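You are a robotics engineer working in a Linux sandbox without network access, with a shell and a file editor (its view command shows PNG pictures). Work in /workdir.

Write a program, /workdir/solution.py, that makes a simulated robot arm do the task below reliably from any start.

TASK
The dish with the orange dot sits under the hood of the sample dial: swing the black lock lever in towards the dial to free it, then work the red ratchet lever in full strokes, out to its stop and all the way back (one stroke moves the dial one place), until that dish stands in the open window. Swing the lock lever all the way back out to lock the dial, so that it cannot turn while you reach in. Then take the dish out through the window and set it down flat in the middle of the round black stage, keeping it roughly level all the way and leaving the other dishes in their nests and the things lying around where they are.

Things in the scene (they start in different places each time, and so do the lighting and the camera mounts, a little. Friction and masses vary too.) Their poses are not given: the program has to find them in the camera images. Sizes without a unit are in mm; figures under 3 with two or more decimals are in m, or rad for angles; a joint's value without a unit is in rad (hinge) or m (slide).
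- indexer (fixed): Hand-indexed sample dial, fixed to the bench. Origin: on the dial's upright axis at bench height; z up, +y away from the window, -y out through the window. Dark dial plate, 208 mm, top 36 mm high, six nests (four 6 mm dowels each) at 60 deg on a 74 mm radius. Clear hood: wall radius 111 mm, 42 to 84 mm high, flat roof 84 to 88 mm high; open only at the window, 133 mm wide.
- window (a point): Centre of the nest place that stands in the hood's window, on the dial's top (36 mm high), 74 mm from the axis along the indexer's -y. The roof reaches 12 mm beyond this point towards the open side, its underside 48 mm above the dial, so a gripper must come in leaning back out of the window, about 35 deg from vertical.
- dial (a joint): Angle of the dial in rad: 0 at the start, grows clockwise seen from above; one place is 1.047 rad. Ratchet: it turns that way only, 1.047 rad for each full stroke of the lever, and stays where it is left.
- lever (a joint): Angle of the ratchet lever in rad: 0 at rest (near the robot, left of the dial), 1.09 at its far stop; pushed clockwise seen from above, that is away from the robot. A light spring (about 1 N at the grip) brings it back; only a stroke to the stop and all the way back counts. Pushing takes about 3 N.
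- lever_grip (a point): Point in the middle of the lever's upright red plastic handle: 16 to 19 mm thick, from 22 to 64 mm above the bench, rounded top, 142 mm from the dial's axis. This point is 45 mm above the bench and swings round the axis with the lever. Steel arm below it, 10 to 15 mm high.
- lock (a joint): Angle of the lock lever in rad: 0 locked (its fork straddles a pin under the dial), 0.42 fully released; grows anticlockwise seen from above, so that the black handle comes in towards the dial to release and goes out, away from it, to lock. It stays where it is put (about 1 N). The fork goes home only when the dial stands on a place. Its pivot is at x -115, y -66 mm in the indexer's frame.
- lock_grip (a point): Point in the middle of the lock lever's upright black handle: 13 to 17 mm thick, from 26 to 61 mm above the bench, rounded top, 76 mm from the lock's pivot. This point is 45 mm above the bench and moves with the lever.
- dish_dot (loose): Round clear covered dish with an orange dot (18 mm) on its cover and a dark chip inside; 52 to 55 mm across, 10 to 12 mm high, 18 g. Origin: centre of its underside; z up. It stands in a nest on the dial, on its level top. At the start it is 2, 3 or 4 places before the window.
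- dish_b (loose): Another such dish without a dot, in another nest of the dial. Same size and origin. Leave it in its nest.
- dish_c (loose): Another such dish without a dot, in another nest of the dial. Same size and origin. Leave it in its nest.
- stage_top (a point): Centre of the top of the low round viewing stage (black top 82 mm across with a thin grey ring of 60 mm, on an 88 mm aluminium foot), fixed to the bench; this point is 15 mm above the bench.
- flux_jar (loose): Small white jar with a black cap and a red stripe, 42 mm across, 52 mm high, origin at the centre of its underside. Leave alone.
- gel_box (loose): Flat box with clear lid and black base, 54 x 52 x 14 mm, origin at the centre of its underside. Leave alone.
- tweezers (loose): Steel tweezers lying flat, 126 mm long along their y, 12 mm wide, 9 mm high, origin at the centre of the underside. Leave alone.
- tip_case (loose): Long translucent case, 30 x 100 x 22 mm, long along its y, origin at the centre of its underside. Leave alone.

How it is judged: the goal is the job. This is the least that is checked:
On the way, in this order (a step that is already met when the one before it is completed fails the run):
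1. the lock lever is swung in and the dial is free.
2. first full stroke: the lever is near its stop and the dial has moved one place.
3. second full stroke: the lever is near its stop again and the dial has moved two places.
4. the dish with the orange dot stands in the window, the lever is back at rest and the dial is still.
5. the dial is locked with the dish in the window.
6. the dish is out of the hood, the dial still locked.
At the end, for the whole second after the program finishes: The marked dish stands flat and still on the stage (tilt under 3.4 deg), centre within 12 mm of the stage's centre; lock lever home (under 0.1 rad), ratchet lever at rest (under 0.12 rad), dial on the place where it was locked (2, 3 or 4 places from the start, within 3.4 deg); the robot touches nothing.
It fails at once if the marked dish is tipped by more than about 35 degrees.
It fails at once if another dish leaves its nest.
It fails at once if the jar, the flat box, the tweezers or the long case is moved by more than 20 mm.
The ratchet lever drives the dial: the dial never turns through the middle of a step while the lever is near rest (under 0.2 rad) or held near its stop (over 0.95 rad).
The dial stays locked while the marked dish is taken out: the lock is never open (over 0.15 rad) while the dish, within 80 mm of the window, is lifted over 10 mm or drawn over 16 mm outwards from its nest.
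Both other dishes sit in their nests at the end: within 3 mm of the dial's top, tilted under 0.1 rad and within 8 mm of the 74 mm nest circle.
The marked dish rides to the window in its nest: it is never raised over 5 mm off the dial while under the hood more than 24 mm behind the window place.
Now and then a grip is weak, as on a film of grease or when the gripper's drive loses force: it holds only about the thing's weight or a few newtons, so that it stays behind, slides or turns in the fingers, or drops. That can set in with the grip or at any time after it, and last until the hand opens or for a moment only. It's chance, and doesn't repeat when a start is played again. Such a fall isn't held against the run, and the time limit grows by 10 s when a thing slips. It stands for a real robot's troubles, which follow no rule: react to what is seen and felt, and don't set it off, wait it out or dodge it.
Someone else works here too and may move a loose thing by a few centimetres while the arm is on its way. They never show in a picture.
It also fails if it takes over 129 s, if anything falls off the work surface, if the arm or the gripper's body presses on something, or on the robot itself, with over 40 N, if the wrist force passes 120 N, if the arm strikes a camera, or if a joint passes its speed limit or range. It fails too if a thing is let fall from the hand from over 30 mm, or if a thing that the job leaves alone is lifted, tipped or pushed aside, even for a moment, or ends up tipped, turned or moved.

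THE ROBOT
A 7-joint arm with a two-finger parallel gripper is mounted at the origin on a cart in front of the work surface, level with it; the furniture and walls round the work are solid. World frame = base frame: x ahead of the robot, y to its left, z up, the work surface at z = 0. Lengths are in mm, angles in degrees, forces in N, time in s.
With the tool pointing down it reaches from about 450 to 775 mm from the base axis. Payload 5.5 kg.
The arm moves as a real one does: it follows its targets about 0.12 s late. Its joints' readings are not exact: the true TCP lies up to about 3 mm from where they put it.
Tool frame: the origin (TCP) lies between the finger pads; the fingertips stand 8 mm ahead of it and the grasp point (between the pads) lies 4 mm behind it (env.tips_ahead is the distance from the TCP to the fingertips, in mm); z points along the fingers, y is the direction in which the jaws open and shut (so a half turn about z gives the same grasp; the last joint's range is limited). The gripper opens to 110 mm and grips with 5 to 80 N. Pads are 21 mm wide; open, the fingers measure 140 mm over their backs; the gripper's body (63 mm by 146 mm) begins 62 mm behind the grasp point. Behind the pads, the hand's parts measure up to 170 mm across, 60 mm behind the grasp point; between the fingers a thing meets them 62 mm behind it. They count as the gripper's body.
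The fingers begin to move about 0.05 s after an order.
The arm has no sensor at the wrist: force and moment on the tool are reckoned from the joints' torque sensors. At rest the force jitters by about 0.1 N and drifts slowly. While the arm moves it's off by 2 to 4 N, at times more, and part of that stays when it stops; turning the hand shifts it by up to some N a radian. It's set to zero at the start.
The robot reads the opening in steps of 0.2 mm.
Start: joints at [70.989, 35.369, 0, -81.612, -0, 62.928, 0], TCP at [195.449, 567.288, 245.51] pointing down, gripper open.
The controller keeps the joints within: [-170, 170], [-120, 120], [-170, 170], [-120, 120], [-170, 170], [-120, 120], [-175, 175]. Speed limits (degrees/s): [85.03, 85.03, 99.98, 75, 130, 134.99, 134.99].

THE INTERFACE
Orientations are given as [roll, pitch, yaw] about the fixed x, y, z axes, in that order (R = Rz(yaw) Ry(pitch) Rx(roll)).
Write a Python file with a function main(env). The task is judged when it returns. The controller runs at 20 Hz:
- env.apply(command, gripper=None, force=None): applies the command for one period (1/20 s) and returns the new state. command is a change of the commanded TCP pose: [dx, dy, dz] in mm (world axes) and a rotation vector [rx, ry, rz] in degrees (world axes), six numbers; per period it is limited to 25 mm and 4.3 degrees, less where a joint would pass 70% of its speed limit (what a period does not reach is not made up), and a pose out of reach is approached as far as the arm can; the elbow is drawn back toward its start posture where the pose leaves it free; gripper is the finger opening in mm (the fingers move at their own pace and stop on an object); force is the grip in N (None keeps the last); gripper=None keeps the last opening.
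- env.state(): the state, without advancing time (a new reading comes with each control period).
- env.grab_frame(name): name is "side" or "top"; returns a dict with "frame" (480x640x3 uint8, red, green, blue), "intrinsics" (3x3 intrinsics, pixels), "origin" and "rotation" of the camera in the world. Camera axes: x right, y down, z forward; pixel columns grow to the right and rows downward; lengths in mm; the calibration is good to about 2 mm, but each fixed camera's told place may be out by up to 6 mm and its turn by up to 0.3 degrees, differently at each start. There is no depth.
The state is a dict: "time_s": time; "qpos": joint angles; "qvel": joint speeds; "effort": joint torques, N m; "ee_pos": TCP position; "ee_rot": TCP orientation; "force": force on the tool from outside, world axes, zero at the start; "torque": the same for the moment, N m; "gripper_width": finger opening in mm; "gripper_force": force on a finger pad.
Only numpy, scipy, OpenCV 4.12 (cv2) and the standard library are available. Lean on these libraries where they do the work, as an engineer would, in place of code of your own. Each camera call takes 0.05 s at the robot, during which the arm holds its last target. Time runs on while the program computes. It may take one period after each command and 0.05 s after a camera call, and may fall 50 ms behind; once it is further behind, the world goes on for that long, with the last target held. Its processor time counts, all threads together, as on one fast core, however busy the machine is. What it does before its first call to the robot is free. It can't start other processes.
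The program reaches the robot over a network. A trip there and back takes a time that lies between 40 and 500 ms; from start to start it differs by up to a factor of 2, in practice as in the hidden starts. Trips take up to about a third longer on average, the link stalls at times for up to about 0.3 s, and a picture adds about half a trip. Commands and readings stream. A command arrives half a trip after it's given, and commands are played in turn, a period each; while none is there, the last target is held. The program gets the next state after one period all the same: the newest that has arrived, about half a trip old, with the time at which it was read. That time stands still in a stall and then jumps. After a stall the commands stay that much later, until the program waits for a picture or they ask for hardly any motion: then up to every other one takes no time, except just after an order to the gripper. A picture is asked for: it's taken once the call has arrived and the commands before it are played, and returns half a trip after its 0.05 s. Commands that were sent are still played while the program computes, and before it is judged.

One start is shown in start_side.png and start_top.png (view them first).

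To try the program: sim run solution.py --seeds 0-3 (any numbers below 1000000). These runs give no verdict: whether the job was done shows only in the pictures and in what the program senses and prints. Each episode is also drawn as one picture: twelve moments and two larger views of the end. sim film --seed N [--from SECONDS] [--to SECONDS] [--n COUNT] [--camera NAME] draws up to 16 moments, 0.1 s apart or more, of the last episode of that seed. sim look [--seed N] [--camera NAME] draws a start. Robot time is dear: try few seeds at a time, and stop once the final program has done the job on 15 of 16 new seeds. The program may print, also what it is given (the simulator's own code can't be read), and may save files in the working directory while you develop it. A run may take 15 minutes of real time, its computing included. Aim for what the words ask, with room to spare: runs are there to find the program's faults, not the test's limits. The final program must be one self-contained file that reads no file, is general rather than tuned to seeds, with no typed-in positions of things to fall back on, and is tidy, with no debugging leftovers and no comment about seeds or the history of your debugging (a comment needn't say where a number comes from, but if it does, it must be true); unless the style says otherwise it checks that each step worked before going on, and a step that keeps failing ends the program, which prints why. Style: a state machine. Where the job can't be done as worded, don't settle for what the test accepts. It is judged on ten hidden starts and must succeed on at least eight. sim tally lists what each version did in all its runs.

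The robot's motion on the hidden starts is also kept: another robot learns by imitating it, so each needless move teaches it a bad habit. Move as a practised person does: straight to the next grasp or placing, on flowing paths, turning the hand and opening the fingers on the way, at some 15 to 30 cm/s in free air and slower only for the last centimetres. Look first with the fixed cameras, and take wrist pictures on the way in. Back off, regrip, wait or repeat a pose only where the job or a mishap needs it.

View /workdir/start_side.png

View /workdir/start_top.png

```bash
cd /workdir; ls -la; sim --help; sim run --help; sim look --help; sim film --help; nproc; python3 -V
```

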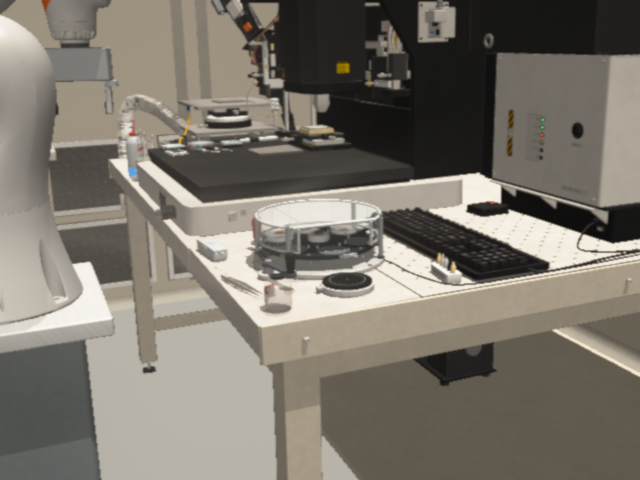

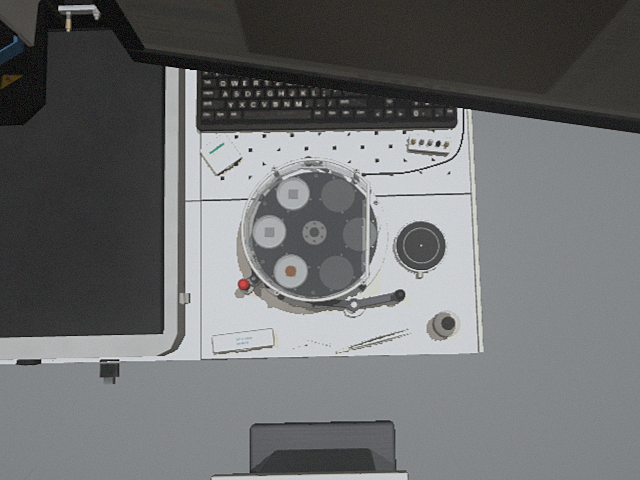

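```text
total 832
drwxr-xr-x  3 agent agent   4096 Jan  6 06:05 .
drwxr-xr-x 23 root  root    4096 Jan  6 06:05 ..
drwxr-xr-x  2 agent agent   4096 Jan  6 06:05 pics
-rw-r--r--  1 agent agent 319526 Jan  1  1970 start_side.png
-rw-r--r--  1 agent agent 514351 Jan  1  1970 start_top.png
usage: sim [-h] {run,look,film,tally} ...

positional arguments:
  {run,look,film,tally}

options:
  -h, --help            show this help message and exit
usage: sim run [-h] [--seeds SEEDS] [--film] program

positional arguments:
  program

options:
  -h, --help     show this help message and exit
  --seeds SEEDS
  --film
usage: sim look [-h] [--seed SEED] [--camera CAMERA]

options:
  -h, --help       show this help message and exit
  --seed SEED
  --camera CAMERA
usage: sim film [-h] [--seed SEED] [--from START] [--to STOP] [--n N]
                [--camera CAMERA]

options:
  -h, --help       show this help message and exit
  --seed SEED
  --from START
  --to STOP
  --n N
  --camera CAMERA
4
Python 3.13.15
```

```bash
cd /workdir; mkdir -p data; cat > probe.py <<'E'
import numpy as np, pickle, os, time
def main(env):
    s=env.state(); print(s, env.tips_ahead, [a for a in dir(env) if not a.startswith('_')])
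    d={n:env.grab_frame(n) for n in ('top','side')}
    d['top2']=env.grab_frame('top')
    for n in ('top','side'): print(n,{k:np.round(v,3).tolist() for k,v in d[n].items() if k!='frame'})
    print(env.state()['time_s'])
    pickle.dump(d,open('data/f_%d.pkl'%(time.time()*1000),'wb'))
E
time sim run probe.py --seeds 0-7; ls data pics
```

```text
seed 0: ran (2.4 s)
  peaks (forces smoothed over 0.04 s; joint_speed as a share of its limit): {'wrist_N': 0.03, 'joint_speed': 0.0}
  printed:
    {'time_s': 0.0, 'qpos': array([ 7.09891730e+01,  3.53685284e+01,  5.60414380e-04, -8.16119737e+01,
           -3.91209303e-06,  6.29272455e+01,  5.51370293e-04]), 'qvel': array([-0.04391564, -0.01451452, -0.03845487, -0.00515704,  0.0218067 ,
            0.04762693, -0.00092065]), 'effort': array([-2.59668073e-02, -6.02294247e+01, -5.05210825e-01,  2.46732013e+01,
           -6.40688402e-01,  1.48104699e-02,  2.34518607e-02]), 'ee_pos': array([195.44882675, 567.29298429, 245.5127144 ]), 'ee_rot': array([ 1.79999678e+02,  9.22523819e-02, -1.09010920e+02]), 'force': array([0., 0., 0.]), 'torque': array([-0.00292537, -0.00189223, -0.00440021]), 'gripper_force': 0.0, 'gripper_width': 110.594} 8.0 ['Unreachable', 'apply', 'grab_frame', 'state', 'tips_ahead']
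    top {'intrinsics': [[819.282, 0.0, 332.0], [0.0, 819.282, 228.725], [0.0, 0.0, 1.0]], 'origin': [368.499, -34.164, 1362.727], 'rotation': [-172.586, -0.113, -89.848]}
    side {'intrinsics': [[745.328, 0.0, 332.11], [0.0, 745.328, 235.598], [0.0, 0.0, 1.0]], 'origin': [22.475, -1231.584, 385.849], 'rotation': [-104.341, 1.295, -23.472]}
    0.9917
seed 1: ran (2.5 s)
  peaks (forces smoothed over 0.04 s; joint_speed as a share of its limit): {'wrist_N': 0.03, 'joint_speed': 0.0}
  printed:
    {'time_s': 0.0, 'qpos': array([ 7.09895294e+01,  3.53688550e+01,  6.33939223e-05, -8.16123284e+01,
            9.67642969e-05,  6.29281882e+01, -1.53064730e-04]), 'qvel': array([-0.03785756,  0.00087082,  0.04058451,  0.03068224,  0.027007  ,
            0.01618078,  0.01094823]), 'effort': array([-2.25625884e-02, -6.02040941e+01, -4.93033472e-01,  2.47033545e+01,
           -6.18124205e-01,  2.45392032e-02,  2.30552513e-02]), 'ee_pos': array([195.44683615, 567.28519297, 245.50707698]), 'ee_rot': array([ 1.79999877e+02,  9.06283415e-02, -1.09010310e+02]), 'force': array([0., 0., 0.]), 'torque': array([ 0.00434218, -0.0099347 ,  0.00293928]), 'gripper_force': 0.0, 'gripper_width': 110.594} 8.0 ['Unreachable', 'apply', 'grab_frame', 'state', 'tips_ahead']
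    top {'intrinsics': [[819.282, 0.0, 332.0], [0.0, 819.282, 228.725], [0.0, 0.0, 1.0]], 'origin': [368.275, -44.854, 1358.244], 'rotation': [-173.99, -0.263, -91.101]}
    side {'intrinsics': [[745.328, 0.0, 332.11], [0.0, 745.328, 235.598], [0.0, 0.0, 1.0]], 'origin': [40.057, -1226.592, 409.052], 'rotation': [-106.279, 0.59, -22.833]}
    1.0833
seed 2: ran (3.08 s)
  peaks (forces smoothed over 0.04 s; joint_speed as a share of its limit): {'wrist_N': 0.03, 'joint_speed': 0.0}
  printed:
    {'time_s': 0.0, 'qpos': array([ 7.09900091e+01,  3.53688672e+01,  2.92610904e-04, -8.16120069e+01,
           -2.90981762e-04,  6.29284741e+01,  8.44492806e-05]), 'qvel': array([ 0.02333731,  0.01740007,  0.02068204, -0.03535932,  0.02189285,
           -0.00495767, -0.0018578 ]), 'effort': array([-2.64237814e-02, -6.02273447e+01, -5.30892088e-01,  2.46729250e+01,
           -6.33748807e-01,  1.65296231e-02, -3.94721119e-03]), 'ee_pos': array([195.44193444, 567.28811407, 245.50894979]), 'ee_rot': array([-1.79999910e+02,  9.06517360e-02, -1.09009705e+02]), 'force': array([0., 0., 0.]), 'torque': array([ 0.00109356,  0.00570518, -0.00310726]), 'gripper_force': 0.0, 'gripper_width': 110.594} 8.0 ['Unreachable', 'apply', 'grab_frame', 'state', 'tips_ahead']
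    top {'intrinsics': [[819.282, 0.0, 332.0], [0.0, 819.282, 228.725], [0.0, 0.0, 1.0]], 'origin': [354.547, -52.379, 1387.113], 'rotation': [-172.805, 0.374, -91.676]}
    side {'intrinsics': [[745.328, 0.0, 332.11], [0.0, 745.328, 235.598], [0.0, 0.0, 1.0]], 'origin': [45.136, -1231.645, 404.139], 'rotation': [-104.259, 1.024, -22.647]}
    1.6
seed 3: ran (3.08 s)
  peaks (forces smoothed over 0.04 s; joint_speed as a share of its limit): {'wrist_N': 0.03, 'joint_speed': 0.0}
  printed:
    {'time_s': 0.0, 'qpos': array([ 7.09896634e+01,  3.53688031e+01, -6.33514085e-05, -8.16120474e+01,
            5.76430257e-04,  6.29280004e+01,  1.96829851e-04]), 'qvel': array([ 0.0017125 ,  0.02557637, -0.01232051, -0.02571359,  0.00182183,
           -0.04047237, -0.00726033]), 'effort': array([-7.06598031e-04, -6.02165277e+01, -5.17667250e-01,  2.46497917e+01,
           -6.34407358e-01,  3.12321514e-02,  2.83418603e-02]), 'ee_pos': array([195.44578718, 567.28898975, 245.50937267]), 'ee_rot': array([ 1.79999523e+02,  9.11490665e-02, -1.09010847e+02]), 'force': array([0., 0., 0.]), 'torque': array([-0.00288991, -0.00401749, -0.00614344]), 'gripper_force': 0.0, 'gripper_width': 110.594} 8.0 ['Unreachable', 'apply', 'grab_frame', 'state', 'tips_ahead']
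    top {'intrinsics': [[819.282, 0.0, 332.0], [0.0, 819.282, 228.725], [0.0, 0.0, 1.0]], 'origin': [369.797, -52.805, 1382.029], 'rotation': [-173.57, 0.232, -90.713]}
    side {'intrinsics': [[745.328, 0.0, 332.11], [0.0, 745.328, 235.598], [0.0, 0.0, 1.0]], 'origin': [22.089, -1234.102, 400.835], 'rotation': [-105.419, -1.684, -22.787]}
    1.6083
seed 4: ran (3.05 s)
  peaks (forces smoothed over 0.04 s; joint_speed as a share of its limit): {'wrist_N': 0.03, 'joint_speed': 0.0}
  printed:
    {'time_s': 0.0, 'qpos': array([ 7.09896134e+01,  3.53688700e+01,  1.91971853e-04, -8.16117616e+01,
            1.71107533e-04,  6.29279761e+01, -5.76561172e-04]), 'qvel': array([-0.01446566, -0.01575404, -0.02316414,  0.00461345,  0.01771071,
           -0.02356409, -0.00736774]), 'effort': array([-1.73334480e-02, -6.02478449e+01, -5.26923881e-01,  2.46775703e+01,
           -6.45930571e-01,  4.98768707e-02, -1.00835510e-02]), 'ee_pos': array([195.44631983, 567.29119902, 245.51045201]), 'ee_rot': array([ 1.79999737e+02,  9.13922027e-02, -1.09009732e+02]), 'force': array([0., 0., 0.]), 'torque': array([ 0.01141094, -0.00819581,  0.01225404]), 'gripper_force': 0.0, 'gripper_width': 110.594} 8.0 ['Unreachable', 'apply', 'grab_frame', 'state', 'tips_ahead']
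    top {'intrinsics': [[819.282, 0.0, 332.0], [0.0, 819.282, 228.725], [0.0, 0.0, 1.0]], 'origin': [370.465, -46.648, 1354.841], 'rotation': [-172.464, -0.264, -91.877]}
    side {'intrinsics': [[745.328, 0.0, 332.11], [0.0, 745.328, 235.598], [0.0, 0.0, 1.0]], 'origin': [29.074, -1225.322, 409.614], 'rotation': [-104.959, -1.207, -23.327]}
    1.575
seed 5: ran (2.78 s)
  peaks (forces smoothed over 0.04 s; joint_speed as a share of its limit): {'wrist_N': 0.03, 'joint_speed': 0.0}
  printed:
    {'time_s': 0.0, 'qpos': array([ 7.09896903e+01,  3.53684921e+01,  9.93022055e-05, -8.16125909e+01,
            2.38809886e-04,  6.29275283e+01, -6.84504392e-04]), 'qvel': array([-0.02280751, -0.03408008,  0.00845293, -0.00580286,  0.02008275,
           -0.06751564, -0.03138712]), 'effort': array([-6.76810927e-03, -6.02539973e+01, -5.03707965e-01,  2.46381322e+01,
           -6.50501542e-01,  1.02388044e-02,  3.37889043e-02]), 'ee_pos': array([195.44492681, 567.2877596 , 245.5092473 ]), 'ee_rot': array([ 1.79999731e+02,  9.13886530e-02, -1.09009653e+02]), 'force': array([0., 0., 0.]), 'torque': array([-0.00096435,  0.00258127,  0.00413781]), 'gripper_force': 0.0, 'gripper_width': 110.594} 8.0 ['Unreachable', 'apply', 'grab_frame', 'state', 'tips_ahead']
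    top {'intrinsics': [[819.282, 0.0, 332.0], [0.0, 819.282, 228.725], [0.0, 0.0, 1.0]], 'origin': [344.884, -46.463, 1384.85], 'rotation': [-172.142, -0.08, -91.132]}
    side {'intrinsics': [[745.328, 0.0, 332.11], [0.0, 745.328, 235.598], [0.0, 0.0, 1.0]], 'origin': [51.013, -1236.786, 394.932], 'rotation': [-104.617, 1.16, -21.532]}
    1.3
seed 6: ran (2.42 s)
  peaks (forces smoothed over 0.04 s; joint_speed as a share of its limit): {'wrist_N': 0.03, 'joint_speed': 0.0}
  printed:
    {'time_s': 0.0, 'qpos': array([ 7.09891410e+01,  3.53684336e+01,  8.64295314e-05, -8.16122003e+01,
           -4.09421852e-04,  6.29284126e+01, -6.78724717e-05]), 'qvel': array([ 0.00024339, -0.01899719, -0.01736514,  0.00767777,  0.01025377,
           -0.02609515, -0.00344445]), 'effort': array([ 4.14814855e-03, -6.02054067e+01, -5.04129799e-01,  2.46777453e+01,
           -6.61694498e-01,  2.95137621e-02,  5.36990540e-03]), 'ee_pos': array([195.45277534, 567.28397691, 245.51228661]), 'ee_rot': array([-1.79999685e+02,  9.09534809e-02, -1.09010534e+02]), 'force': array([0., 0., 0.]), 'torque': array([0.00502017, 0.00182689, 0.00232839]), 'gripper_force': 0.0, 'gripper_width': 110.594} 8.0 ['Unreachable', 'apply', 'grab_frame', 'state', 'tips_ahead']
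    top {'intrinsics': [[819.282, 0.0, 332.0], [0.0, 819.282, 228.725], [0.0, 0.0, 1.0]], 'origin': [352.664, -65.187, 1385.748], 'rotation': [-172.978, 0.107, -88.638]}
    side {'intrinsics': [[745.328, 0.0, 332.11], [0.0, 745.328, 235.598], [0.0, 0.0, 1.0]], 'origin': [25.323, -1236.644, 410.069], 'rotation': [-105.27, -0.347, -22.595]}
    0.95
seed 7: ran (2.68 s)
  peaks (forces smoothed over 0.04 s; joint_speed as a share of its limit): {'wrist_N': 0.03, 'joint_speed': 0.0}
  printed:
    {'time_s': 0.0, 'qpos': array([ 7.09892716e+01,  3.53688822e+01,  1.04931780e-05, -8.16127278e+01,
            1.73980528e-04,  6.29276437e+01, -8.66058217e-05]), 'qvel': array([-0.00061233,  0.0062794 ,  0.02985233, -0.02889968,  0.01708803,
            0.00094208, -0.02288154]), 'effort': array([ 2.60091149e-02, -6.02449091e+01, -5.46258531e-01,  2.47011862e+01,
           -6.47793021e-01, -1.24225297e-02,  2.53136078e-02]), 'ee_pos': array([195.44935877, 567.28366673, 245.50430919]), 'ee_rot': array([ 1.79999839e+02,  9.07463215e-02, -1.09010712e+02]), 'force': array([0., 0., 0.]), 'torque': array([-0.00612799,  0.00410382,  0.01111752]), 'gripper_force': 0.0, 'gripper_width': 110.594} 8.0 ['Unreachable', 'apply', 'grab_frame', 'state', 'tips_ahead']
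    top {'intrinsics': [[819.282, 0.0, 332.0], [0.0, 819.282, 228.725], [0.0, 0.0, 1.0]], 'origin': [369.595, -35.929, 1354.965], 'rotation': [-173.565, -1.467, -90.9]}
    side {'intrinsics': [[745.328, 0.0, 332.11], [0.0, 745.328, 235.598], [0.0, 0.0, 1.0]], 'origin': [24.275, -1250.6, 380.106], 'rotation': [-103.737, -1.209, -22.212]}
    1.225
8 run
data:
f_1799216263062.pkl
f_1799216263702.pkl
f_1799216264205.pkl
f_1799216264828.pkl
f_1799216281099.pkl
f_1799216281774.pkl
f_1799216282860.pkl
f_1799216284328.pkl

pics:

real	0m40.460s
user	0m0.063s
sys	0m0.023s
```

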